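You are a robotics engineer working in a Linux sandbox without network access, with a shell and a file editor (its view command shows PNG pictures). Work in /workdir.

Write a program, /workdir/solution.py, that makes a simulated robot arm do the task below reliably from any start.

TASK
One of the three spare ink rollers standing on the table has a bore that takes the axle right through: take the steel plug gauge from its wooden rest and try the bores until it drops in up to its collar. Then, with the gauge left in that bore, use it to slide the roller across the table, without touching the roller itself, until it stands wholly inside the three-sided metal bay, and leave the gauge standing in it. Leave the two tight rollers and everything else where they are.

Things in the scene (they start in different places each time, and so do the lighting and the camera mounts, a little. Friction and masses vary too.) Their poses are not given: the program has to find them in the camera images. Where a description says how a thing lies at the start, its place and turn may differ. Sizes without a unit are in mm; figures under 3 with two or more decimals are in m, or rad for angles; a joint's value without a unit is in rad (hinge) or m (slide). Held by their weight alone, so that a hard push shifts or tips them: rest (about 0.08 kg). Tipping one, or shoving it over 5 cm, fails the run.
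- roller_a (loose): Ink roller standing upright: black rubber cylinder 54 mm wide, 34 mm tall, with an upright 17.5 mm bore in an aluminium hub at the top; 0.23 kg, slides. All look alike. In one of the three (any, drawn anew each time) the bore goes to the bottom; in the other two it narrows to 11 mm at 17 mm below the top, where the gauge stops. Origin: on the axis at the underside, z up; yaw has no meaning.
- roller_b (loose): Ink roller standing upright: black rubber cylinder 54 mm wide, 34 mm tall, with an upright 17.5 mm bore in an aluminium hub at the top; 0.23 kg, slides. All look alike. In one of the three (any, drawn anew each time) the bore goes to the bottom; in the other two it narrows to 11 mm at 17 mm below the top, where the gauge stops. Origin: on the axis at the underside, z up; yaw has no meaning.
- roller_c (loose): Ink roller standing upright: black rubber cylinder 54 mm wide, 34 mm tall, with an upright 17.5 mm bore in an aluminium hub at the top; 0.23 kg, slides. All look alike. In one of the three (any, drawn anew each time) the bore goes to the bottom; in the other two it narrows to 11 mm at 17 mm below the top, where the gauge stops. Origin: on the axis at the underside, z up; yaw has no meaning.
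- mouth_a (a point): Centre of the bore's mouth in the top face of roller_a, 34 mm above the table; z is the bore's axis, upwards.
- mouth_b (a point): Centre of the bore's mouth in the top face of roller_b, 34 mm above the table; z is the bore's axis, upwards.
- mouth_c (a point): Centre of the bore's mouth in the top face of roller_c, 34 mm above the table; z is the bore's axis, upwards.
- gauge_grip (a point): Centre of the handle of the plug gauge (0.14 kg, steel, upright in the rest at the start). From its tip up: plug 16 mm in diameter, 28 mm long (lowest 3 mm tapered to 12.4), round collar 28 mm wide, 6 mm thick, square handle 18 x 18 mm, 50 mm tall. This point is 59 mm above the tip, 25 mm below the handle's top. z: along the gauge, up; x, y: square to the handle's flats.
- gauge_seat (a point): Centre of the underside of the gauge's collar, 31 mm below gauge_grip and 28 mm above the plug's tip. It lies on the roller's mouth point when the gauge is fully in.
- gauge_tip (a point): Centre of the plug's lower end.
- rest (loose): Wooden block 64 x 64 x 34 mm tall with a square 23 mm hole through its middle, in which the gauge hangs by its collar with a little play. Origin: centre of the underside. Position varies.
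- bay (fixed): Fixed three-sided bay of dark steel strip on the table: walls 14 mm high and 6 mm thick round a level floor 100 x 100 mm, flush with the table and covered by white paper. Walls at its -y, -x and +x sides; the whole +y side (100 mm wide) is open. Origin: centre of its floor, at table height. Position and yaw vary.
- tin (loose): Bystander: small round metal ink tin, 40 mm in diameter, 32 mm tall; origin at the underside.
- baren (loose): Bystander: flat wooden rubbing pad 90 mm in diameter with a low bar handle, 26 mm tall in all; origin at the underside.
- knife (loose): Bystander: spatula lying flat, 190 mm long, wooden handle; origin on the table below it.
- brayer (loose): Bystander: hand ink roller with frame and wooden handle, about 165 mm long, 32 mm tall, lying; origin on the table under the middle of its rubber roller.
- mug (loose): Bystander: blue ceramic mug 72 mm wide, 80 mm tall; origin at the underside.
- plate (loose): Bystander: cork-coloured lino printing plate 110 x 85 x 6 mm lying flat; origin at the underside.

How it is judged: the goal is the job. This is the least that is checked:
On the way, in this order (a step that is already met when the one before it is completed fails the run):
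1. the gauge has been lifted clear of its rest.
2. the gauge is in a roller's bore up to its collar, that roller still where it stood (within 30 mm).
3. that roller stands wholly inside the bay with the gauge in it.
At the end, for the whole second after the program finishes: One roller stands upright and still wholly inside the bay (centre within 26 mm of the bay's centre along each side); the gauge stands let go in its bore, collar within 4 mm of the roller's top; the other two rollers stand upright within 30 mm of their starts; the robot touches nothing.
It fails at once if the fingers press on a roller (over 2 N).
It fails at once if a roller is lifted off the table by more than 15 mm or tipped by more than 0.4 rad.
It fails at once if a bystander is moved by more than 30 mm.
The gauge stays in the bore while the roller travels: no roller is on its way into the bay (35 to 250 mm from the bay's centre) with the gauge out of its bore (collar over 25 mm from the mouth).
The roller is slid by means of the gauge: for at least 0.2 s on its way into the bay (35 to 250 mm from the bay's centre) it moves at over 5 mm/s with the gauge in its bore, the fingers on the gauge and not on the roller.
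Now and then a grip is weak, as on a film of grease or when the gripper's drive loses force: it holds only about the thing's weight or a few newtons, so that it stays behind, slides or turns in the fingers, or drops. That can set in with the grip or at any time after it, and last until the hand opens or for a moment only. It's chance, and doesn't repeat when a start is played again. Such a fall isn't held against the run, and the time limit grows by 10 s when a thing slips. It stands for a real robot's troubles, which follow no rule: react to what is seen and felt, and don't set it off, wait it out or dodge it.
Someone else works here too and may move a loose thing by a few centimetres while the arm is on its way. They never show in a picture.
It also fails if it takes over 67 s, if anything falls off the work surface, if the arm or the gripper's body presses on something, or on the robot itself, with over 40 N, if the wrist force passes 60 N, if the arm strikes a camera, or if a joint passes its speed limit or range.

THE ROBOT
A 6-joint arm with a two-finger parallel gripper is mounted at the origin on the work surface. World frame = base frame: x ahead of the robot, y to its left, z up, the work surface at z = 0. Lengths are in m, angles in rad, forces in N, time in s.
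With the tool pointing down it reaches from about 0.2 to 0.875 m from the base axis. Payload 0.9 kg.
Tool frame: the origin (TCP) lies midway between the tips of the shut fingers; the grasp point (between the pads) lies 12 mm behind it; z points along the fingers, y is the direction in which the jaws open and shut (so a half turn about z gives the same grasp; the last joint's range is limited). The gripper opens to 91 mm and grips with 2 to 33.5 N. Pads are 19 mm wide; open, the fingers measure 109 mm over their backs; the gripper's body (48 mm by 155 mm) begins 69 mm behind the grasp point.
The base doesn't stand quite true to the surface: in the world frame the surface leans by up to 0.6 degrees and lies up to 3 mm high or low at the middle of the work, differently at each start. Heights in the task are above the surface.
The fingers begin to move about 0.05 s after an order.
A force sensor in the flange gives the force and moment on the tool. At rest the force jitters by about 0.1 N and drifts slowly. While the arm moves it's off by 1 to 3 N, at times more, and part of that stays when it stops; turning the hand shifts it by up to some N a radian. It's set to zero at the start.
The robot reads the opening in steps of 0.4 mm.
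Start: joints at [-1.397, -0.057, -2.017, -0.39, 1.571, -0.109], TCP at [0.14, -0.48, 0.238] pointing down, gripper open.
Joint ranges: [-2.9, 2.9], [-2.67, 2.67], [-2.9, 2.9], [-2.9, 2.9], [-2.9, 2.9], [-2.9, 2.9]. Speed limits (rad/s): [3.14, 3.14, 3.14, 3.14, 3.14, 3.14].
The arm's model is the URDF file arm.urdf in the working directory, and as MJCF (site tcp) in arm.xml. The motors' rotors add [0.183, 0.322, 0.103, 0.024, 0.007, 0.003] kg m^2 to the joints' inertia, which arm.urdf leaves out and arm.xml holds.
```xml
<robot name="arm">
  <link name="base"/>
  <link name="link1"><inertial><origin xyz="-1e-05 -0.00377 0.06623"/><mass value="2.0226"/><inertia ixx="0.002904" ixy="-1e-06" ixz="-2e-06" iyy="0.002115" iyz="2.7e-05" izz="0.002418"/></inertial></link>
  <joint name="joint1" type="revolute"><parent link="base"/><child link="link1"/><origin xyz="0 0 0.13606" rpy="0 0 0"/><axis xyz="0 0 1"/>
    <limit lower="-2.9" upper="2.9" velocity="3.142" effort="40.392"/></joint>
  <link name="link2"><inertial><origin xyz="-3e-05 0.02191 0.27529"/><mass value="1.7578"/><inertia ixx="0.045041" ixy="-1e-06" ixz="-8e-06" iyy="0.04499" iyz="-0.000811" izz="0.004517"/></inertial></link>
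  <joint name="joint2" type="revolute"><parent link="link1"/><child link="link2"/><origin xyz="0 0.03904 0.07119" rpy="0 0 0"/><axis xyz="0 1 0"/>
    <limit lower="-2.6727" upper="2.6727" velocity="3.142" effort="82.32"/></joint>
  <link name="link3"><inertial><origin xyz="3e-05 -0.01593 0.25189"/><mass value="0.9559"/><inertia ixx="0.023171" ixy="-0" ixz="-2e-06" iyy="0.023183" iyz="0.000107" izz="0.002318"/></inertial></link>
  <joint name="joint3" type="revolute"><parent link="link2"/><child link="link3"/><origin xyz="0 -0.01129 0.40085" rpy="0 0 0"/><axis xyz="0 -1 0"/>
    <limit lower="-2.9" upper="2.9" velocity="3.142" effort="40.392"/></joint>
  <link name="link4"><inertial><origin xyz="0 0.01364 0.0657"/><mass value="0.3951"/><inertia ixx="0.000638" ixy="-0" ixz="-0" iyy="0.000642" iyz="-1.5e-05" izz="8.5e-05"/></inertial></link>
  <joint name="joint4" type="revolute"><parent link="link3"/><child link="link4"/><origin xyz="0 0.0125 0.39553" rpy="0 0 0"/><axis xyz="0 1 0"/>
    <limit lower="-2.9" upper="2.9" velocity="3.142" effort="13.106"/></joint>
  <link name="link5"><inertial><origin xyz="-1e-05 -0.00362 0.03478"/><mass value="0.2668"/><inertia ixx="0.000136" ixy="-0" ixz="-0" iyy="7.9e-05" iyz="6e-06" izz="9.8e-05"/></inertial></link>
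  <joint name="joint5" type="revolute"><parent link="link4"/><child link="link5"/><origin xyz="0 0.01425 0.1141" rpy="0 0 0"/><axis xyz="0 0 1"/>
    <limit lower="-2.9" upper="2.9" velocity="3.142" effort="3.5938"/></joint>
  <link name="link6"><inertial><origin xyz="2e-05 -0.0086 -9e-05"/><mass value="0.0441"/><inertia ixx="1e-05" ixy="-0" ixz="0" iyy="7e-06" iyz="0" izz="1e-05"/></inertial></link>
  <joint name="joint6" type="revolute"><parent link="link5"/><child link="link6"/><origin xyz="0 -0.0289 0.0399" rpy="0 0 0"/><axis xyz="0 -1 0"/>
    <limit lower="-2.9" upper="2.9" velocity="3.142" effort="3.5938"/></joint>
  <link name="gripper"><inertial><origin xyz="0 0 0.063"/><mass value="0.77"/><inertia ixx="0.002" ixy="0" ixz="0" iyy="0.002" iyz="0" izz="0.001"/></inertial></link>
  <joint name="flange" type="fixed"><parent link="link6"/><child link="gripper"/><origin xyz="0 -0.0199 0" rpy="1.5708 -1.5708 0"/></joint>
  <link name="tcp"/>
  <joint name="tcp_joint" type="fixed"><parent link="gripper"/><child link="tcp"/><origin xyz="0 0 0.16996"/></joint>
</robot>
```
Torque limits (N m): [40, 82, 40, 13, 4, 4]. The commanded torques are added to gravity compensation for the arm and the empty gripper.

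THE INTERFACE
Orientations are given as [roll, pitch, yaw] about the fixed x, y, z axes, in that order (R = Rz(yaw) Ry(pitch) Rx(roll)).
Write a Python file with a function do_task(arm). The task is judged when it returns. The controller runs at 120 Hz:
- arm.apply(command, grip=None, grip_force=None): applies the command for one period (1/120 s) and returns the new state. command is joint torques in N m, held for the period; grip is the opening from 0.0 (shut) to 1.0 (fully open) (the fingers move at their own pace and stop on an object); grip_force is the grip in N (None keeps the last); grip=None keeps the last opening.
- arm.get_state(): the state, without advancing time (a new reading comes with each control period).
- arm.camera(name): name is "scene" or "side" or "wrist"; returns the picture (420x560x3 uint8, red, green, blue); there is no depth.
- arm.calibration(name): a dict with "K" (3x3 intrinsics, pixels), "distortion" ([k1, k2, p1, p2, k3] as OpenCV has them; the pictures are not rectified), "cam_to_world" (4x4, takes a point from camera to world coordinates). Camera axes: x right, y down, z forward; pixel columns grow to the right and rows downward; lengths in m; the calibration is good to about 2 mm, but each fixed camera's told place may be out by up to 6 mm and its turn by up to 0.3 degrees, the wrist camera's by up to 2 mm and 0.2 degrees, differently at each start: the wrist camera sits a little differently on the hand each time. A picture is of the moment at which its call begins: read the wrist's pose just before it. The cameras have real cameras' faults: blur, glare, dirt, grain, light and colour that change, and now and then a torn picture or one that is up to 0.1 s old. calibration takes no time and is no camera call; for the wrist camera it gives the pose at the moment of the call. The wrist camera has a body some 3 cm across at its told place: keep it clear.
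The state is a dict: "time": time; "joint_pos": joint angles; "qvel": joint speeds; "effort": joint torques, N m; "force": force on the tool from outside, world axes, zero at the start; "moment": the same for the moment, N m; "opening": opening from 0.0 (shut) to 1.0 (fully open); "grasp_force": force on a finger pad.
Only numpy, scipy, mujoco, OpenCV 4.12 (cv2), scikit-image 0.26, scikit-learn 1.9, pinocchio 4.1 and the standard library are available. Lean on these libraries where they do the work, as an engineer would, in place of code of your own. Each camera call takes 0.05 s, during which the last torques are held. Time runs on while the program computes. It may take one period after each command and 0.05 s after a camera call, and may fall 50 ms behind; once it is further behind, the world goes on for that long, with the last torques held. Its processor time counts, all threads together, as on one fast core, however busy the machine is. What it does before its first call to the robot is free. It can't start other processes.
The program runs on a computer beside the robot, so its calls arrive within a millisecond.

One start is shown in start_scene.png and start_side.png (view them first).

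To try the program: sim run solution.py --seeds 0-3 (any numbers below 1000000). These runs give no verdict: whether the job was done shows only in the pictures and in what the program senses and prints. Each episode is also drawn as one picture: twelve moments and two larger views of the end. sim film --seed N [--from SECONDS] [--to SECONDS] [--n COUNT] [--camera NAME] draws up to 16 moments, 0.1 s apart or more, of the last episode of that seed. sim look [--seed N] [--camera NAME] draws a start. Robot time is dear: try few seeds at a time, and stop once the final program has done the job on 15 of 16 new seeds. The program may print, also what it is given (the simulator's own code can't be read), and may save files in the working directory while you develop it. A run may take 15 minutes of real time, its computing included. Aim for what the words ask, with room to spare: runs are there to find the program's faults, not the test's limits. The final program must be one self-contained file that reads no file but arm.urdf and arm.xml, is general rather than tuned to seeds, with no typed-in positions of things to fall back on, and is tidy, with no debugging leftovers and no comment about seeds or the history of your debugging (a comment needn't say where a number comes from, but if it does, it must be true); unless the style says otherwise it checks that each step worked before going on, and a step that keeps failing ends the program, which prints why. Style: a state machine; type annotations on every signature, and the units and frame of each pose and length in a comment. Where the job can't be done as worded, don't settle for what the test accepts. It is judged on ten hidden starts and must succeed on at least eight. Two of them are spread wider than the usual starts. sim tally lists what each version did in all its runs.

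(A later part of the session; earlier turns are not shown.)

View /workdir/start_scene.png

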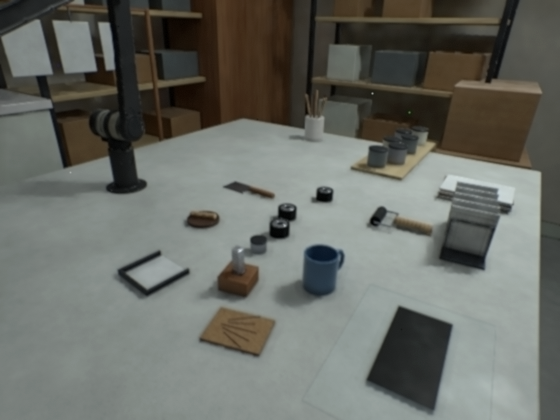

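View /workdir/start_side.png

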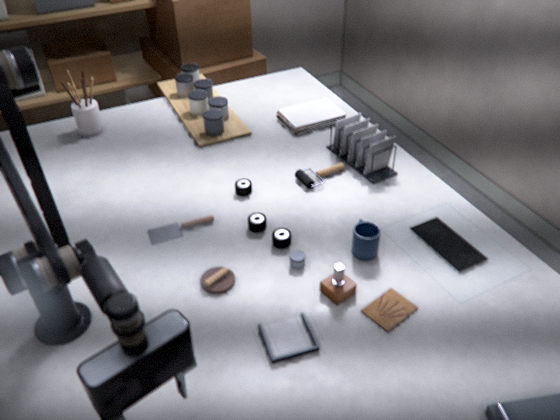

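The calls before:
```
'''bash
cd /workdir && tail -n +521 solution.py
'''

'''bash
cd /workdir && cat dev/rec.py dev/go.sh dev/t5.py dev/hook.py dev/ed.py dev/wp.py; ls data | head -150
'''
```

```text
                if map_coordinates(room, line, order=1).min() >= needed[i] or i < 6:
                    return route[i]
        return goal


# ------------------------------------------------------------------------------------ motion


class Robot:
    """Cartesian motion by computed torque, with guarded moves and the cameras."""

    PERIOD = 1 / 120  # s
    STIFFNESS, DAMPING, INTEGRAL = 625.0, 30.0, 2.0  # 1/s^2, 1/s, 1/s
    VERTICAL_STIFFNESS = 1600.0  # N/m
    FASTEST_MODE = 62.0  # rad/s
    JOINT_SPEED, JOINT_ACCELERATION = 1.8, 9.0  # rad/s, rad/s^2
    WRIST_STIFFNESS = np.array([0, 0, 0, 25.0, 12.0, 10.0])  # N m/rad
    DRY_FRICTION = np.array([0.7, 1.6, 1.05, 0.32, 0.09, 0.055])  # N m
    VISCOUS_FRICTION = np.array([0.79, 1.5, 0.7, 0.7, 0.3, 0.32])  # N m s/rad
    UNLOADED = np.array([1, 0, 0, 0, 1, 1])  # joints whose play gravity does not take up

    def __init__(self, arm: Any) -> None:
        self.model = mujoco.MjModel.from_xml_path("arm.xml")
        self.model.opt.gravity[:] = 0  # the arm compensates gravity itself
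        self.data = mujoco.MjData(self.model)
        self.arm = arm
        self.state = arm.get_state()
        self.joints = np.array(self.state["joint_pos"])  # reference, rad
        self.speeds = np.zeros(6)  # reference, rad/s
        self.position, self.rotation, _ = self.kinematics(self.joints)  # TCP reference, m, world
        self.integral = np.zeros(6)  # N m
        self.play = np.zeros(6)  # rad, each motor's lead over its link
        self.force = np.zeros(3)  # N, world, smoothed
        self.opening, self.squeeze = FULL_OPENING, FIRM_GRIP  # orders: m, N
        self.payload = 0.0  # kg

    def kinematics(self, joints: Array) -> tuple[Array, Array, Array]:
        """TCP position (m), rotation and Jacobian in the world frame at joint angles (rad)."""
        self.data.qpos[:] = joints
        mujoco.mj_kinematics(self.model, self.data)
        mujoco.mj_comPos(self.model, self.data)
        jacobian = np.zeros((6, 6))
        mujoco.mj_jacSite(self.model, self.data, jacobian[:3], jacobian[3:], 0)
        return self.data.site_xpos[0].copy(), self.data.site_xmat[0].reshape(3, 3).copy(), jacobian

    @property
    def tcp(self) -> Array:
        """Measured TCP position, m, world."""
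        return self.kinematics(self.state["joint_pos"])[0]

    @property
    def yaw(self) -> float:
        """Ordered yaw of the tool's x axis, rad, world."""
        return float(np.arctan2(self.rotation[0, 1], -self.rotation[1, 1]))

    @property
    def gap(self) -> float:
        """Measured distance between the pads, m."""
        return self.state["opening"] * FULL_OPENING

    def solve(self, position: Array, rotation: Array, joints: Array, rounds: int) -> Array:
        """Joint angles (rad) for a TCP position (m) and rotation (world), from nearby angles."""
        for _ in range(rounds):
            at, turned, jacobian = self.kinematics(joints)
            miss = np.r_[position - at, cv2.Rodrigues(rotation @ turned.T)[0].ravel()]
            joints = joints + np.linalg.solve(jacobian, miss)
        return joints

    def stiffness(self, inertia: Array, jacobian: Array) -> Array:
        """Joint stiffness (N m/rad) under which a vertical force moves the TCP only vertically.

        Falls back towards the plain one in postures where that would make the arm ring.
        """
        plain = self.STIFFNESS * inertia + np.diag(self.WRIST_STIFFNESS)
        level = np.eye(6) - np.outer(np.linalg.inv(jacobian)[:, 2], jacobian[2])
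        shaped = (level.T @ plain @ level
                  + self.VERTICAL_STIFFNESS * np.outer(jacobian[2], jacobian[2]))
        fastest = np.linalg.eigvals(np.linalg.solve(inertia, shaped)).real.max()
        share = min(1.0, (self.FASTEST_MODE ** 2 / fastest) ** 2)
        return share * shaped + (1 - share) * plain

    def tick(self, position: Array, rotation: Array) -> None:
        """Steer for one period towards a nearby TCP position (m) and rotation, world frame."""
        joints = self.solve(position, rotation, self.joints + self.speeds * self.PERIOD, 2)
        jacobian = self.kinematics(joints)[2]
        speeds = (joints - self.joints) / self.PERIOD
        self.data.qvel[:] = speeds
        mujoco.mj_forward(self.model, self.data)
        inertia = np.zeros((6, 6))
        mujoco.mj_fullM(self.model, self.data, inertia)

        # Steering the motor, not the link, keeps a joint from hunting across its play.
        error = self.joints - self.state["joint_pos"] - self.play * self.UNLOADED
        spring = self.stiffness(inertia, jacobian) @ error
        self.integral += self.INTEGRAL * spring * self.PERIOD
        slip = (speeds + self.speeds) / 2 - self.state["qvel"]
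        acceleration = np.clip((speeds - self.speeds) / self.PERIOD, -12, 12)
        torque = (inertia @ (acceleration + self.DAMPING * slip) + spring + self.integral
                  + self.data.qfrc_bias + 9.81 * self.payload * jacobian[2]
                  + self.VISCOUS_FRICTION * speeds + self.DRY_FRICTION * np.tanh(speeds / 0.01))
        before = self.state
        self.state = self.arm.apply(torque, self.opening / FULL_OPENING, self.squeeze)

        motor = (before["qvel"] + self.state["qvel"]) / 2 * self.PERIOD
        link = self.state["joint_pos"] - before["joint_pos"]
        self.play = np.clip((self.play + motor - link) * (1 - 2 * self.PERIOD), -0.004, 0.004)
        self.force += 0.3 * (self.state["force"] - self.force)
        self.joints, self.speeds = joints, speeds
        self.position, self.rotation = position, rotation

    def hold(self, duration: float) -> None:
        """Stay put for a duration (s)."""
        for _ in range(round(duration / self.PERIOD)):
            self.tick(self.position, self.rotation)

    def move(self, position: Array, rotation: Array | None = None, speed: float = 0.5,
             stop: Callable[[], bool] | None = None) -> bool:
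        """Go straight to a TCP position (m) and rotation, world frame, at up to speed (m/s).

        Brakes on the line and returns False as soon as stop() is true.
        """
        start, turned = self.position, self.rotation
        turn = np.zeros((3, 1)) if rotation is None else cv2.Rodrigues(rotation @ turned.T)[0]

        def on_line(share: float) -> tuple[Array, Array]:
            return start + share * (position - start), cv2.Rodrigues(share * turn)[0] @ turned

        path = [self.joints]
        for share in np.linspace(0.1, 1.0, 10):
            path.append(self.solve(*on_line(share), path[-1], 3))
        if (np.abs(path) > self.model.jnt_range[:, 1] - 0.05).any():
            raise Failure("the arm cannot reach that far")
        length, swing = np.linalg.norm(position - start), 10 * abs(np.diff(path, axis=0)).max()
        # A minimum-jerk move peaks at 1.875 times the mean speed and at 5.8 length / duration^2.
        duration = max(1.875 * length / speed, np.sqrt(5.8 * length / (3.5 * speed + 0.3)), 0.1,
                       1.875 * swing / self.JOINT_SPEED,
                       np.sqrt(5.8 * swing / self.JOINT_ACCELERATION))
        phase, rate, braking = 0.0, 1.0, False
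        while phase < 1 and rate > 0:
            braking = braking or (stop is not None and stop())
            rate -= braking * self.PERIOD / (0.03 + 0.25 * speed)
            phase = min(1.0, phase + max(rate, 0.0) * self.PERIOD / duration)
            self.tick(*on_line(phase ** 3 * (10 - 15 * phase + 6 * phase ** 2)))
        return not braking

    def move_to_height(self, z: float, speed: float = 0.3,
                       stop: Callable[[], bool] | None = None) -> bool:
        """Go straight up or down to a TCP height z (m, world); see move."""
        return self.move(np.r_[self.position[:2], z], None, speed, stop)

    def pushed(self, limit: float) -> Callable[[], bool]:
        """A test for the force on the tool having changed from now by more than limit (N)."""
        unloaded = self.force.copy()
        return lambda: bool(np.linalg.norm(self.force - unloaded) > limit)

    def press(self, lowest: float, unloaded: float, speed: float = 0.03) -> float | None:
        """Descend at speed (m/s) until the upward force exceeds unloaded (N) by PRESS.

        Returns the TCP height at contact, or None on reaching lowest (both m, world).
        """
        integral, pace = self.integral.copy(), 0.0
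        while self.force[2] - unloaded < PRESS:
            if self.tcp[2] < lowest or self.position[2] < lowest - 0.01:
                self.hold(0.05)
                return None
            loaded = self.force[2] - unloaded > PRESS / 2
            pace = min(pace + 15 * speed * self.PERIOD, 0.015 if loaded else speed)
            self.tick(self.position - [0, 0, pace * self.PERIOD], self.rotation)
        self.integral = integral
        return float(self.tcp[2])

    def grip(self, opening: float, squeeze: float = FIRM_GRIP) -> None:
        """Order an opening (m) and a grip (N), and wait for the fingers to come to rest."""
        self.opening, self.squeeze = opening, squeeze
        self.hold(0.1)
        for _ in range(30):
            before = self.gap
            self.hold(0.05)
            if abs(self.gap - before) < 0.0003:
                break

    def look(self, camera: str, frames: int = 1) -> View:
        """The median of some frames from a camera, with the arm at rest."""
        pictures, poses = [], []
        for _ in range(frames):
            calibration = self.arm.calibration(camera)
            poses.append(calibration["cam_to_world"])
            pictures.append(self.arm.camera(camera))
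            self.state = self.arm.get_state()
            self.hold(0.02)
        calibration["cam_to_world"] = np.mean(poses, 0)
        return View(calibration, np.median(pictures, 0))


# ------------------------------------------------------------------------------------ the task


class State(Enum):
    SURVEY = auto()
    FIND_GAUGE = auto()
    GRASP = auto()
    LIFT = auto()
    AIM = auto()
    PROBE = auto()
    REGRIP = auto()
    FIND_FALLEN = auto()
    STAND_UP = auto()
    SLIDE = auto()
    RELEASE = auto()
    VERIFY = auto()
    DONE = auto()


class Task:
    """The state machine. Each state checks its own result and names the next state."""

    MOST_RETRIES = 4  # for each sort of setback
    # Aiming offsets (m, world x and y) after 0, 1, 2, ... landings beside a bore.
    NUDGES = 0.002 * np.array([(0, 0), (0, 0), (1, 0), (-1, 0), (0, 1), (0, -1)])

    def __init__(self, arm: Any) -> None:
        self.robot = Robot(arm)
        self.setbacks: Counter[str] = Counter()
        self.table: Table
        self.untried: list[Thing] = []  # rollers; the first is the one being worked on
        self.host: Thing | None = None  # the rest or roller the gauge last stood in, or the table
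        self.rise = 0.0  # m by which the standing gauge's collar is higher than a seated one
        self.through = False  # whether the host is the roller with the through bore
        self.seat = SEAT_HEIGHT + COLLAR_THICKNESS  # m, world z of a seated collar's top, nearby
        self.gauge = np.zeros(3)  # pose of the gauge when it is not in the hand
        self.in_hand = np.zeros(2)  # m, tool x and y of the held gauge's axis
        self.just_set_down = False  # then in_hand is stale, but the gauge is known to be fully up
        self.suspect_grip = False  # the gauge seems to slip although the pads press hard
        self.unloaded = 0.0  # N, the vertical force reading with nothing touched
        self.mouth = np.zeros(2)  # m, world: the bore being tried
        self.misses = 0  # landings beside that bore

    def run(self) -> None:
        """Step through the states until the job is done."""
        state = State.SURVEY
        while state is not State.DONE:
            self.say(state.name)
            state = getattr(self, state.name.lower())()
        self.say("done: the roller stands in the bay with the gauge in it")

    def say(self, text: str) -> None:
        print(f"{self.robot.state['time']:5.1f} s  {text}")

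    def retry(self, state: State, why: str) -> State:
        """Go to a state to make up for a setback, unless that keeps happening."""
        self.setbacks[why] += 1
        if self.setbacks[why] > self.MOST_RETRIES:
            raise Failure(f"{why}, again and again")
        self.say(why)
        return state

    # ------------------------------------------------------------------------------- sensing

    def fixed_views(self, frames: int = 1) -> list[View]:
        return [self.robot.look(camera, frames) for camera in ("scene", "side")]

    def wrist_view(self) -> View:
        self.robot.hold(0.12)
        return self.robot.look("wrist", 3)

    def holding(self) -> bool:
        """Whether the pads are as far apart as the handle keeps them."""
        return HANDLE_WIDTH - 0.002 < self.robot.gap < HANDLE_WIDTH + 0.009

    def grip_failing(self) -> bool:
        """Whether a firm grip has lost the handle or much of its force."""
        return not self.holding() or self.robot.state["grasp_force"] < 0.6 * FIRM_GRIP

    def find_host(self, view: View, near: Array) -> tuple[Array, float]:
        """The pose of the gauge's host (or of the gauge on the table) near a pose; its score."""
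        if self.host is None:
            return fit_standing_gauge(view, near, self.table_z)
        if self.host is self.table.rest:
            return search(lambda poses: view.match(REST, poses, 3.0), near, 0.051, 0.003,
                          np.arange(-3, 4) * 0.2)
        z = self.seat - COLLAR_THICKNESS
        body, hub = disc(ROLLER_RADIUS, z), disc(HUB_RADIUS, z, z)
        return search(lambda poses: (view.contrast(body, "shade", poses, 2.5)
                                     + view.contrast(hub, "light", poses, 2.5)) / 2,
                      near, 0.04, 0.0015)

    def find_mouth(self, view: View, near: Array, reach: float) -> tuple[Array, float]:
        """An open bore's centre within reach (m) of near (both m, world), and its score."""
        z = self.seat - COLLAR_THICKNESS
        hub, bore = disc(HUB_RADIUS, z, z), disc(BORE_RADIUS, z, z)
        pose, score = search(lambda poses: (view.contrast(hub, "light", poses, 2.5)
                                            + view.contrast(bore, "shade", poses, 2.5)) / 2,
                             np.r_[near, 0.0], reach, 0.0015)
        return pose[:2], score

    def find_tip(self, view: View) -> tuple[Array, float]:
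        """Where the held plug's end seems to be (m, tool x and y), and its score."""
        at, rotation, _ = self.robot.kinematics(self.robot.state["joint_pos"])
        end = at + rotation[:, 2] * (HANG - TAPER_LENGTH)
        rim = disc(PLUG_RADIUS, end[2], end[2], 1.1)
        pose, score = search(lambda poses: view.contrast(rim, "shade", poses, 2.0),
                             np.r_[end[:2], self.robot.yaw], 0.008, 0.0005)
        return rotation[:2, :2].T @ (pose[:2] - end[:2]), score
< truncated lines 304-402 >
...           host, 0.008, 0.001, np.arange(-8, 8) * 0.1)
            self.say(f"#handle {score:.2f} {(self.gauge - host).round(4)}")
        else:
            self.gauge = np.r_[host[:2], yaw]
        return State.GRASP

    def grasp(self) -> State:
        """Take the handle by its flats, with the fingertips down on the collar."""
        robot, collar = self.robot, self.seat + self.rise
        yaw = robot.yaw + wrap(self.gauge[2] - robot.yaw, np.pi / 2)
        robot.move(np.r_[self.gauge[:2], collar + HANDLE_LENGTH + 0.018], pointing_down(yaw))
        if self.host is not None:
            host, score = self.find_host(self.wrist_view(), self.table.locate(self.host))
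            self.say(f"#over {score:.2f} {(host - self.gauge).round(4)}")
            if score > 0.25 and np.linalg.norm((host - self.gauge)[:2]) > 0.015:
                self.table.confirm(self.host, host[:2])
                return self.retry(State.FIND_GAUGE, "the gauge has been moved")
        height, in_roller = None, self.host in self.table.rollers
        if robot.move_to_height(collar + 0.009, 0.13, robot.pushed(8.0)):
            robot.hold(0.05)
            self.unloaded = robot.force[2]
            robot.grip(0.0)
            self.square_up()
            if self.holding():
                height = self.feel_collar(collar - (0.004 if in_roller else 0.010))
        if height is None:
            self.withdraw()
            return self.retry(State.FIND_FALLEN, "the fingers missed the handle")
        self.seat = height - self.rise
        self.in_hand = np.array([(self.gauge[:2] - robot.position[:2]) @ heading(robot.yaw), 0.0])
        self.gauge[2], self.just_set_down = robot.yaw, self.host is None
        self.say(f"#seat {height:.4f} gap {robot.gap:.4f}")
        return State.SLIDE if self.through else State.LIFT

    def lift(self) -> State:
        """Draw the gauge straight up, so far that the fingers would leave it if it stayed behind."""
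        robot = self.robot
        if self.grip_failing():
            return self.retry(State.REGRIP, "the grip is weak")
        robot.payload = GAUGE_MASS
        height = max(robot.position[2] + HANDLE_LENGTH + 0.005, self.carry_height)
        if not self.carry(np.r_[robot.position[:2], height], None, 0.15):
            return self.retry(State.REGRIP, "the grip failed in the lift")
        robot.hold(0.08)
        if self.grip_failing():
            return self.retry(State.REGRIP, "the grip failed in the lift")
        return State.AIM

    def aim(self) -> State:
        """Carry the gauge to beside the next roller; measure its bore, and the plug in the hand."""
        robot, table, roller = self.robot, self.table, self.untried[0]
        expected = table.locate(roller)[:2]
        yaw = table.open_side(roller)
        target = np.r_[expected - STANDOFF * heading(yaw), self.carry_height]
        stops = [target]
        if table.passes_mug(robot.position[:2], target[:2]):
            high = self.carry_height + MUG_HEIGHT - SEAT_HEIGHT
            stops = [np.r_[robot.position[:2], high], np.r_[target[:2], high], target]
        self.unloaded = robot.force[2]
        if not all(self.carry(stop, pointing_down(yaw), 0.3) for stop in stops):
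            return self.retry(State.REGRIP, "the grip failed on the way")
        view = self.wrist_view()
        if self.grip_failing():
            return self.retry(State.REGRIP, "the grip failed on the way")

        tip, score = self.find_tip(view)
        self.say(f"#tip {score:.2f} {tip.round(4)} yaw {yaw:.2f}")
        expected_tip = score > 0.15 and abs(tip - self.in_hand).max() < 0.0035
        if not (expected_tip or self.just_set_down):
            self.suspect_grip = True
            return self.retry(State.REGRIP, "the plug is not seen where it should hang")
        if score > 0.15 and abs(tip[1]) < 0.0035:
            self.in_hand = tip

        self.mouth, score = self.find_mouth(view, expected, 0.051)
        self.say(f"#mouth {score:.2f} {(self.mouth - expected).round(4)}")
        if score < 0.15:
            table.follow(self.fixed_views())
            return self.retry(State.AIM, "there is no bore where the roller stood")
        if table.confirm(roller, self.mouth):
            return self.retry(State.AIM, "the roller has been moved")
        return State.PROBE

    def probe(self) -> State:
        """Lower the plug into the bore and judge by how deep it goes."""
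        robot, roller = self.robot, self.untried[0]
        target = self.above(self.mouth + self.NUDGES[self.misses], self.carry_height)
        if not self.carry(target, None, 0.2):
            return self.retry(State.REGRIP, "the grip failed on the way")
        mouth, score = self.find_mouth(self.wrist_view(), self.mouth, 0.036)
        self.say(f"#hover {score:.2f} {(mouth - self.mouth).round(4)}")
        if score > 0.25 and np.linalg.norm(mouth - self.mouth) > 0.005:
            self.table.confirm(roller, mouth)
            return self.retry(State.AIM, "the roller has been moved")
        self.unloaded, self.just_set_down = robot.force[2], False
        robot.press(self.seat - 0.005, self.unloaded, 0.04)
        height = self.feel_collar(self.seat - 0.005)
        if height is None:
            if not self.holding():
                return self.retry(State.REGRIP, "the grip failed over the bore")
            self.table.follow(self.fixed_views())
            return self.retry(State.LIFT, "the plug came down beside the roller")
        rise = height - self.seat
        self.say(f"the collar stops {1000 * rise:.0f} mm above the mouth")
        if rise > (TIGHT_RISE + PLUG_LENGTH) / 2:
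            self.misses += 1
            self.just_set_down = True
            return self.retry(State.LIFT, "the plug landed beside the bore")
        self.host, self.misses, self.through = roller, 0, rise < TIGHT_RISE / 2
        self.rise = 0.0 if self.through else TIGHT_RISE
        self.seat, self.gauge[2] = height - self.rise, robot.yaw
        if self.through:
            return State.SLIDE
        self.untried.remove(roller)
        if not self.untried:
            raise Failure("all three bores stop the gauge")
        return State.LIFT

    def regrip(self) -> State:
        """Stand a slipping gauge on whatever is under it and take it afresh."""
        robot, height = self.robot, None
        lowest = self.seat - (0.003 if self.through else COLLAR_THICKNESS + 0.005)
        if self.holding():
            robot.press(lowest, self.unloaded, 0.13)
            height = self.feel_collar(lowest)
        if height is not None and (self.suspect_grip or self.grip_failing()):
            robot.move_to_height(height + 0.002)
            robot.grip(HANDLE_WIDTH + 0.008)
            robot.grip(0.0)
            height = self.feel_collar(height - 0.003) if self.holding() else None
        self.suspect_grip = False
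        self.say(f"#regrip {height} seat {self.seat}")
        in_host = self.through or (self.host is not None and np.linalg.norm(
            self.gauge_xy - self.table.locate(self.host)[:2]) < 0.015)
        if height is None:
            self.gauge[:2] = self.gauge_xy
            self.withdraw()
            return self.retry(State.FIND_GAUGE if in_host else State.FIND_FALLEN,
                              "the gauge has left the hand")
        self.just_set_down = self.just_set_down or not in_host
        return State.SLIDE if self.through else State.LIFT

    def find_fallen(self) -> State:
        """Look for the gauge on the open table; if it is not there, try its host again."""
        robot = self.robot
        robot.move_to_height(0.26, 0.5)
        pose, upright, score = self.table.find_loose_gauge(self.fixed_views(3), self.gauge[:2])
        if score < 0.3:
            return self.retry(State.FIND_GAUGE, "the gauge is not seen on the table")
        if self.through:
            raise Failure("the gauge has come out of the roller on the way to the bay")
        self.gauge, self.host, self.rise = pose, None, HANG - SEAT_HEIGHT - COLLAR_THICKNESS
        return State.FIND_GAUGE if upright else State.STAND_UP

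    def stand_up(self) -> State:
        """Take the lying gauge with a leaning hand, swing it upright and stand it on its tip."""
        robot, table, floor = self.robot, self.table, self.table_z
        robot.opening = HANDLE_WIDTH + 0.014
        robot.move(np.r_[self.gauge[:2] - [STANDOFF - 0.01, 0.0], 0.12], pointing_down(0.0))
        self.gauge, _ = fit_lying_gauge(self.wrist_view(), self.gauge, floor)
        for _ in range(2):
            # The hand leans over the handle's end; its camera is on the side away from the base.
            yaw = wrap(self.gauge[2], np.pi)
            sense = np.sign(np.cos(self.gauge[2] - yaw))
            axis, across = heading(self.gauge[2]), heading(self.gauge[2] + np.pi / 2)
            spot = self.gauge[:2] - (LYING_GRIP - GAUGE_LENGTH / 2) * axis
            fingers = spot + np.outer([-0.022, 0.022], across)
            hand = spot - np.outer([0.08, 0.12, 0.16], axis)
            if (min(table.distances(roller, fingers).min() for roller in table.rollers) < 0.008
                    or (table.mug is not None and table.distances(table.mug, hand).min() < 0.07)):
                raise Failure("the gauge has fallen too close to a roller or the mug")
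            robot.move(np.r_[spot, floor + 0.05], pointing_down(yaw, sense * LYING_LEAN))
            robot.move_to_height(floor + 0.024)
            robot.hold(0.05)
            touch = robot.press(floor, robot.force[2])
            robot.move_to_height((floor if touch is None else touch) + 0.0015)
            robot.grip(0.0)
            self.say(f"#lying gap {robot.gap:.4f} touch {touch} floor {floor}")
            if 2 * PLUG_RADIUS + 0.001 < robot.gap < 2 * COLLAR_RADIUS - 0.0035:
                break
            robot.grip(HANDLE_WIDTH + 0.014)  # the gap fits the plug or the collar: try the other end
            robot.move_to_height(0.10)
            self.gauge[2] += np.pi
        else:
            robot.move(robot.position, pointing_down(0.0))
            return self.retry(State.FIND_FALLEN, "the fingers missed the lying handle")

        # It is stood up with the hand leaning sideways, which keeps the wrist high.
        place = table.open_spot(spot)
        outwards = np.arctan2(place[1], place[0])
        yaw = outwards + np.copysign(np.pi / 2, yaw - outwards)
        upright = pointing_down(yaw, sense * (LYING_LEAN - np.pi / 2 - LYING_SLOPE))
        beside = floor + HANDLE_WIDTH / 2 + 0.003 - robot.position[2]  # m, TCP to the gauge's axis
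        over, height = place - sense * beside * heading(yaw), floor + LYING_GRIP
        robot.payload = GAUGE_MASS
        stood = (self.carry(np.r_[spot, floor + 0.09], None, 0.2)
                 and self.carry(np.r_[over, height + 0.055], upright, 0.2)
                 and self.carry(np.r_[over, height + 0.014], None, 0.2))
        robot.hold(0.1)
        touch = robot.press(floor + 0.005, robot.force[2], 0.025 if stood else 0.1)
        self.say(f"#stood {stood} {touch} {height}")
        if touch is not None:
            robot.move_to_height(touch + 0.0005)
        robot.payload = 0.0
        robot.grip(APPROACH_OPENING)
        robot.move_to_height(LOOK_HEIGHT + 0.01)
        robot.move(robot.position, pointing_down(yaw))
        self.gauge = np.r_[place, yaw]
        if not stood:
            return self.retry(State.FIND_FALLEN, "the grip failed while standing the gauge up")
        return State.FIND_GAUGE

    def slide(self) -> State:
        """Slide the roller one straight stretch, pushing along the jaws rather than by friction."""
        robot, table = self.robot, self.table
        if np.linalg.norm(self.gauge_xy - table.locate(table.bay)[:2]) < 0.004:
            return State.RELEASE
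        if self.grip_failing():
            return self.retry(State.REGRIP, "the grip is weak")
        table.follow(self.fixed_views(), self.host)
        stop = table.next_stop(self.host, self.gauge_xy)
        self.say(f"#to {stop.round(3)}")
        dx, dy = stop - self.gauge_xy
        yaw = robot.yaw + wrap(np.arctan2(dx, -dy) - robot.yaw, np.pi)
        yaw = yaw if abs(yaw) < 1.8 else wrap(yaw, np.pi)
        height = self.seat + 0.003  # spares the roller from being pressed on a sloping table
        robot.move_to_height(height)
        robot.move(robot.position, pointing_down(yaw))
        self.unloaded = robot.force[2]
        arrived = self.carry(self.above(stop, height), None, 0.18)
        table.relocate(self.host, self.gauge_xy)
        self.gauge[2] = robot.yaw
        if self.grip_failing():
            return self.retry(State.REGRIP, "the grip failed in the slide")
        if not arrived:
            table.obstruct(self.gauge_xy, stop)
            self.carry(self.above(self.gauge_xy - 0.015 * heading(np.arctan2(dy, dx)), height),
                       None, 0.1)
            return self.retry(State.SLIDE, "the roller has met something")
        robot.hold(0.05)
        self.unloaded = robot.force[2]
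        collar = robot.press(self.seat - 0.003, self.unloaded, 0.025)
        if collar is None:
            return self.retry(State.REGRIP, "the collar is not felt under the fingertips")
        self.seat = collar
        robot.move_to_height(collar + 0.001)
        robot.hold(0.05)
        return State.SLIDE

    def release(self) -> State:
        """Let go of the seated gauge and rise clear of it."""
        self.withdraw()
        return State.VERIFY

    def verify(self) -> State:
        """Check by sight that the roller stands well inside the bay, with its bore plugged."""
        robot, table = self.robot, self.table
        robot.move(robot.position - np.r_[STANDOFF * heading(robot.yaw), 0.0])
        view = self.wrist_view()
        pose, _ = self.find_host(view, table.locate(self.host))
        z = self.seat - COLLAR_THICKNESS
        open_bore = view.contrast(disc(BORE_RADIUS, z, z), "shade", pose[None], 2.5)[0]
        self.say(f"#bore {open_bore:.2f}")
        if open_bore > 0.25:
            raise Failure("the gauge is not in the roller's bore")
        roller = Thing.near(ROLLER, self.fixed_views(2), self.host.seen, 0.03)
        self.say(f"#final {roller.score:.2f} {(roller.pose - table.bay.pose).round(4)}")
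        if roller.score < 0.2:
            return self.retry(State.VERIFY, "the roller is not seen in the bay")
        offset = (roller.pose - table.bay.pose)[:2]
        if np.linalg.norm(offset) > 0.016:
            table.corrections = [table.locate(self.host)[:2] - roller.pose[:2]]
            self.host.place(roller.seen)
            return self.retry(State.FIND_GAUGE, "the roller stands off the bay's centre")
        return State.DONE


def do_task(arm: Any) -> None:
    """Do the job, or stop and print why it could not be done."""
    task = Task(arm)
    try:
        task.run()
    except Failure as failure:
        task.say(f"stopped: {failure}")
        task.robot.hold(0.3)
```

```text
import sys, types, pickle, os, traceback, numpy as np
S=types.ModuleType('sol'); sys.modules['sol']=S
exec(compile(open('solution.py').read(),'solution.py','exec'),S.__dict__)
class Rec:
    def __init__(s,arm): s.arm=arm; s.log=[]; s.pics=[]; s.cal={}
    def get_state(s): return s.arm.get_state()
    def calibration(s,n): s.cal[n]=c=s.arm.calibration(n); return dict(c)
    def camera(s,n):
        st=s.arm.get_state(); im=s.arm.camera(n); s.pics.append((st['time'],n,s.cal[n],st,im)); return im
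    def apply(s,t,g=None,f=None):
        n=s.arm.apply(t,g,f); s.log.append(np.r_[n['time'],n['joint_pos'],n['force'],n['moment'],n['opening']*91,n['grasp_force'],g*91,f,s.task.robot.position]); return n
def do_task(arm):
    r=Rec(arm); r.task=t=S.Task(r)
    if os.path.exists('dev/hook.py'): exec(open('dev/hook.py').read(),dict(S=S,t=t,r=r,np=np))
    try: t.run()
    except S.Failure as f: t.say(f'STOPPED {f}')
    except Exception: print(traceback.format_exc()[-900:])
    finally:
        f=f'data/x_{os.getpid()}.pk'; pickle.dump((np.array(r.log),r.pics),open(f,'wb')); print(f)
#!/bin/bash
# go.sh tag seeds
sim run dev/rec.py --seeds $2 > /tmp/o.txt; python dev/ren.py $1 > data/$1_$2.txt
python - data/$1_$2.txt <<'P'
import sys,re
for b in re.split(r'(?m)^(?=seed \d+:)',open(sys.argv[1]).read()):
    L=[l.strip() for l in b.splitlines() if not re.search(r'printed:|data/x|drawn|#to |^\d+ run',l)]
    if not L: continue
    print(L[0],L[1][L[1].find('{'):]); o=[]
    for l in L[2:]:
        m=re.match(r'([\d.]+) s  (.*)',l); t,x=(m[1],m[2]) if m else ('',l)
        if not x or x.isupper() and x!='REGRIP': continue
        if x[0]=='#': o.append(re.sub(r'-?\d\.\d*e[-+]\d+|-?0\.\d{3,}',lambda k:f'{float(k[0])*1000:.1f}',re.sub(' +',' ',x[1:])))
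        elif x.startswith('the collar stops'): o.append('RISE'+x.split()[3])
        else: o.append(f'<<{t} {x}>>')
    print('   ',' | '.join(o))
P
python dev/gf.py $1 | tail -n 20
import sys,pickle,glob; sys.path.insert(0,'.')
from solution import *
np.set_printoptions(precision=1,suppress=True,linewidth=170)
m=mujoco.MjModel.from_xml_path('arm.xml'); d=mujoco.MjData(m)
def fk(q): d.qpos[:]=q; mujoco.mj_kinematics(m,d); return d.site_xpos[0].copy(),d.site_xmat[0].reshape(3,3).copy()
def groups(pics,cam):
    G=[]
    for p in pics:
        if p[1]!=cam: continue
        if G and p[0]-G[-1][-1][0]<.15: G[-1].append(p)
        else: G.append([p])
    return G
def view(g): return View(g[len(g)//2][2],np.median([p[4] for p in g],0))
if __name__=='__main__':
  ims=[]
  for f in sorted(glob.glob(f'data/{sys.argv[1]}_*.pk')):
    log,pics=pickle.load(open(f,'rb')); W=groups(pics,'wrist'); sl=[]
    for g in W[1:-1]:
        v=view(g); sl.append(v.features['light'][355:375,262:286].mean()**2)
    i=np.where((log[1:,15]>30)&(log[:-1,15]==0))[0]
    if len(i)==0: print(f,np.array(sl)*100); continue
    p,R=fk(log[i[-1],1:7]); v=view(W[-1]); z=p[2]-.0065
    ro,s1=search(lambda P:v.contrast(disc(.027,z),'shade',P,2.5)+v.contrast(disc(.019,z,z),'light',P,2.5),np.r_[p[:2],0],.02,.0015)
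    h,s2=search(lambda P:v.contrast(polygon(rectangle(.018,.018),z+.056,z+.056,.003),'steel',P,2.5),np.r_[ro[:2],np.arctan2(R[1,0],R[0,0])],.003,.001,np.arange(-3,4)*.1)
    bore=v.contrast(disc(BORE_RADIUS,z,z),'shade',ro[None],2.5)[0]
    T=Table([view(groups(pics,c)[0]) for c in('scene','side')]); V=[view(groups(pics,c)[-1]) for c in('scene','side')]
    b=Thing(BAY,V,T.bay.seen); r=Thing(ROLLER,V,T.bay.seen*[1,1,0])
    bw,s3=search(lambda P:v.contrast(BAY.cues[0][0],'shade',P,2.5),np.r_[p[:2],b.pose[2]],.015,.0015,np.arange(-3,4)*.03)
    print(f[5:-3],f'roller {s1:.2f}',(R.T@(np.r_[ro[:2],0]-p))[:2]*1e3,f'handle {s2:.2f}',(R.T@(np.r_[h[:2],0]-p))[:2]*1e3,f'bore {bore:.2f} | off fixed {r.score:.2f}',((r.seen-T.bay.seen)[:,:2]*1e3).ravel(),f'wrist {s3:.2f}',(ro-bw)[:2]*1e3,'slot',np.array(sl)*100)
    x=np.median([q[4] for q in W[-1]],0); ims.append((np.clip(x/np.median(x.mean(2))*.5,0,1)**.6*255).astype(np.uint8)[:260,120:440,::-1])
  while len(ims)%4: ims.append(ims[0]*0)
  cv2.imwrite('m.png',np.vstack([np.hstack(ims[i:i+4]) for i in range(0,len(ims),4)]))
import os
rng=np.random.default_rng(); st={'t0':None,'done':False,'delay':rng.uniform(.5,1.0)}
aim=t.aim; ap=r.apply
def aim2():
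    if st['t0'] is None: st['t0']=t.robot.state['time']+st['delay']; print('inject at',round(st['t0'],2))
    return aim()
t.aim=aim2
def apply(tau,g=None,f=None):
    if st['t0'] and 0<t.robot.state['time']-st['t0']<.3: g=.4
    return ap(tau,g,f)
r.apply=apply
class Ed:
    def __init__(s,f='solution.py'): s.f=f; s.s=open(f).read()
    def rep(s,a,b):
        assert s.s.count(a)==1,(a,s.s.count(a)); s.s=s.s.replace(a,b)
    def span(s,a,b,new):
        i=s.s.index(a); j=s.s.index(b,i); s.s=s.s[:i]+new+s.s[j:]
    def save(s): open(s.f,'w').write(s.s)
import sys,pickle,numpy as np,cv2
log,pics=pickle.load(open(f'data/{sys.argv[1]}.pk','rb')); a,b=float(sys.argv[2]),float(sys.argv[3]); cam=sys.argv[4] if len(sys.argv)>4 else 'wrist'
ims=[];last=-9
for t,n,c,st,im in pics:
    if n==cam and a<t<b and t-last>.3:
        last=t; x=im.astype(float); x=(np.clip(x/np.median(x.mean(2))*.5,0,1)**.6*255).astype(np.uint8)[...,::-1].copy(); cv2.putText(x,f'{t:.1f}',(5,20),0,.6,(0,0,255),2); ims.append(x)
ims=ims[:9]
while len(ims)%3: ims.append(ims[0]*0)
cv2.imwrite('m.png',np.vstack([np.hstack(ims[i:i+3]) for i in range(0,len(ims),3)]))
a_00.pk
a_01.pk
a_02.pk
a_03.pk
a_04.pk
a_05.pk
a_06.pk
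a_07.pk
a_08.pk
a_09.pk
a_10.pk
a_11.pk
b_22-29.txt
b_22.pk
b_23.pk
b_24.pk
b_25.pk
b_26.pk
b_27.pk
b_28.pk
b_29.pk
d_05.pk
d_06.pk
d_08.pk
d_21.pk
d_5,6,8,21.txt
e_08.pk
e_21.pk
e_30.pk
e_31.pk
e_8,21,30,31.txt
f_08.pk
f_30.pk
f_31.pk
f_32.pk
f_8,30,31,32.txt
p1_0_1387.pk
p1_1_1388.pk
p3_03.pk
p3_05.pk
p3_08.pk
p3_12.pk
p3_16.pk
p3_21.pk
still_02.pk
still_03.pk
still_04.pk
still_05.pk
still_06.pk
still_07.pk
still_08.pk
still_09.pk
still_10.pk
still_11.pk
still_12.pk
still_13.pk
still_14.pk
still_15.pk
still_16.pk
still_17.pk
still_18.pk
still_19.pk
still_20.pk
still_21.pk
```

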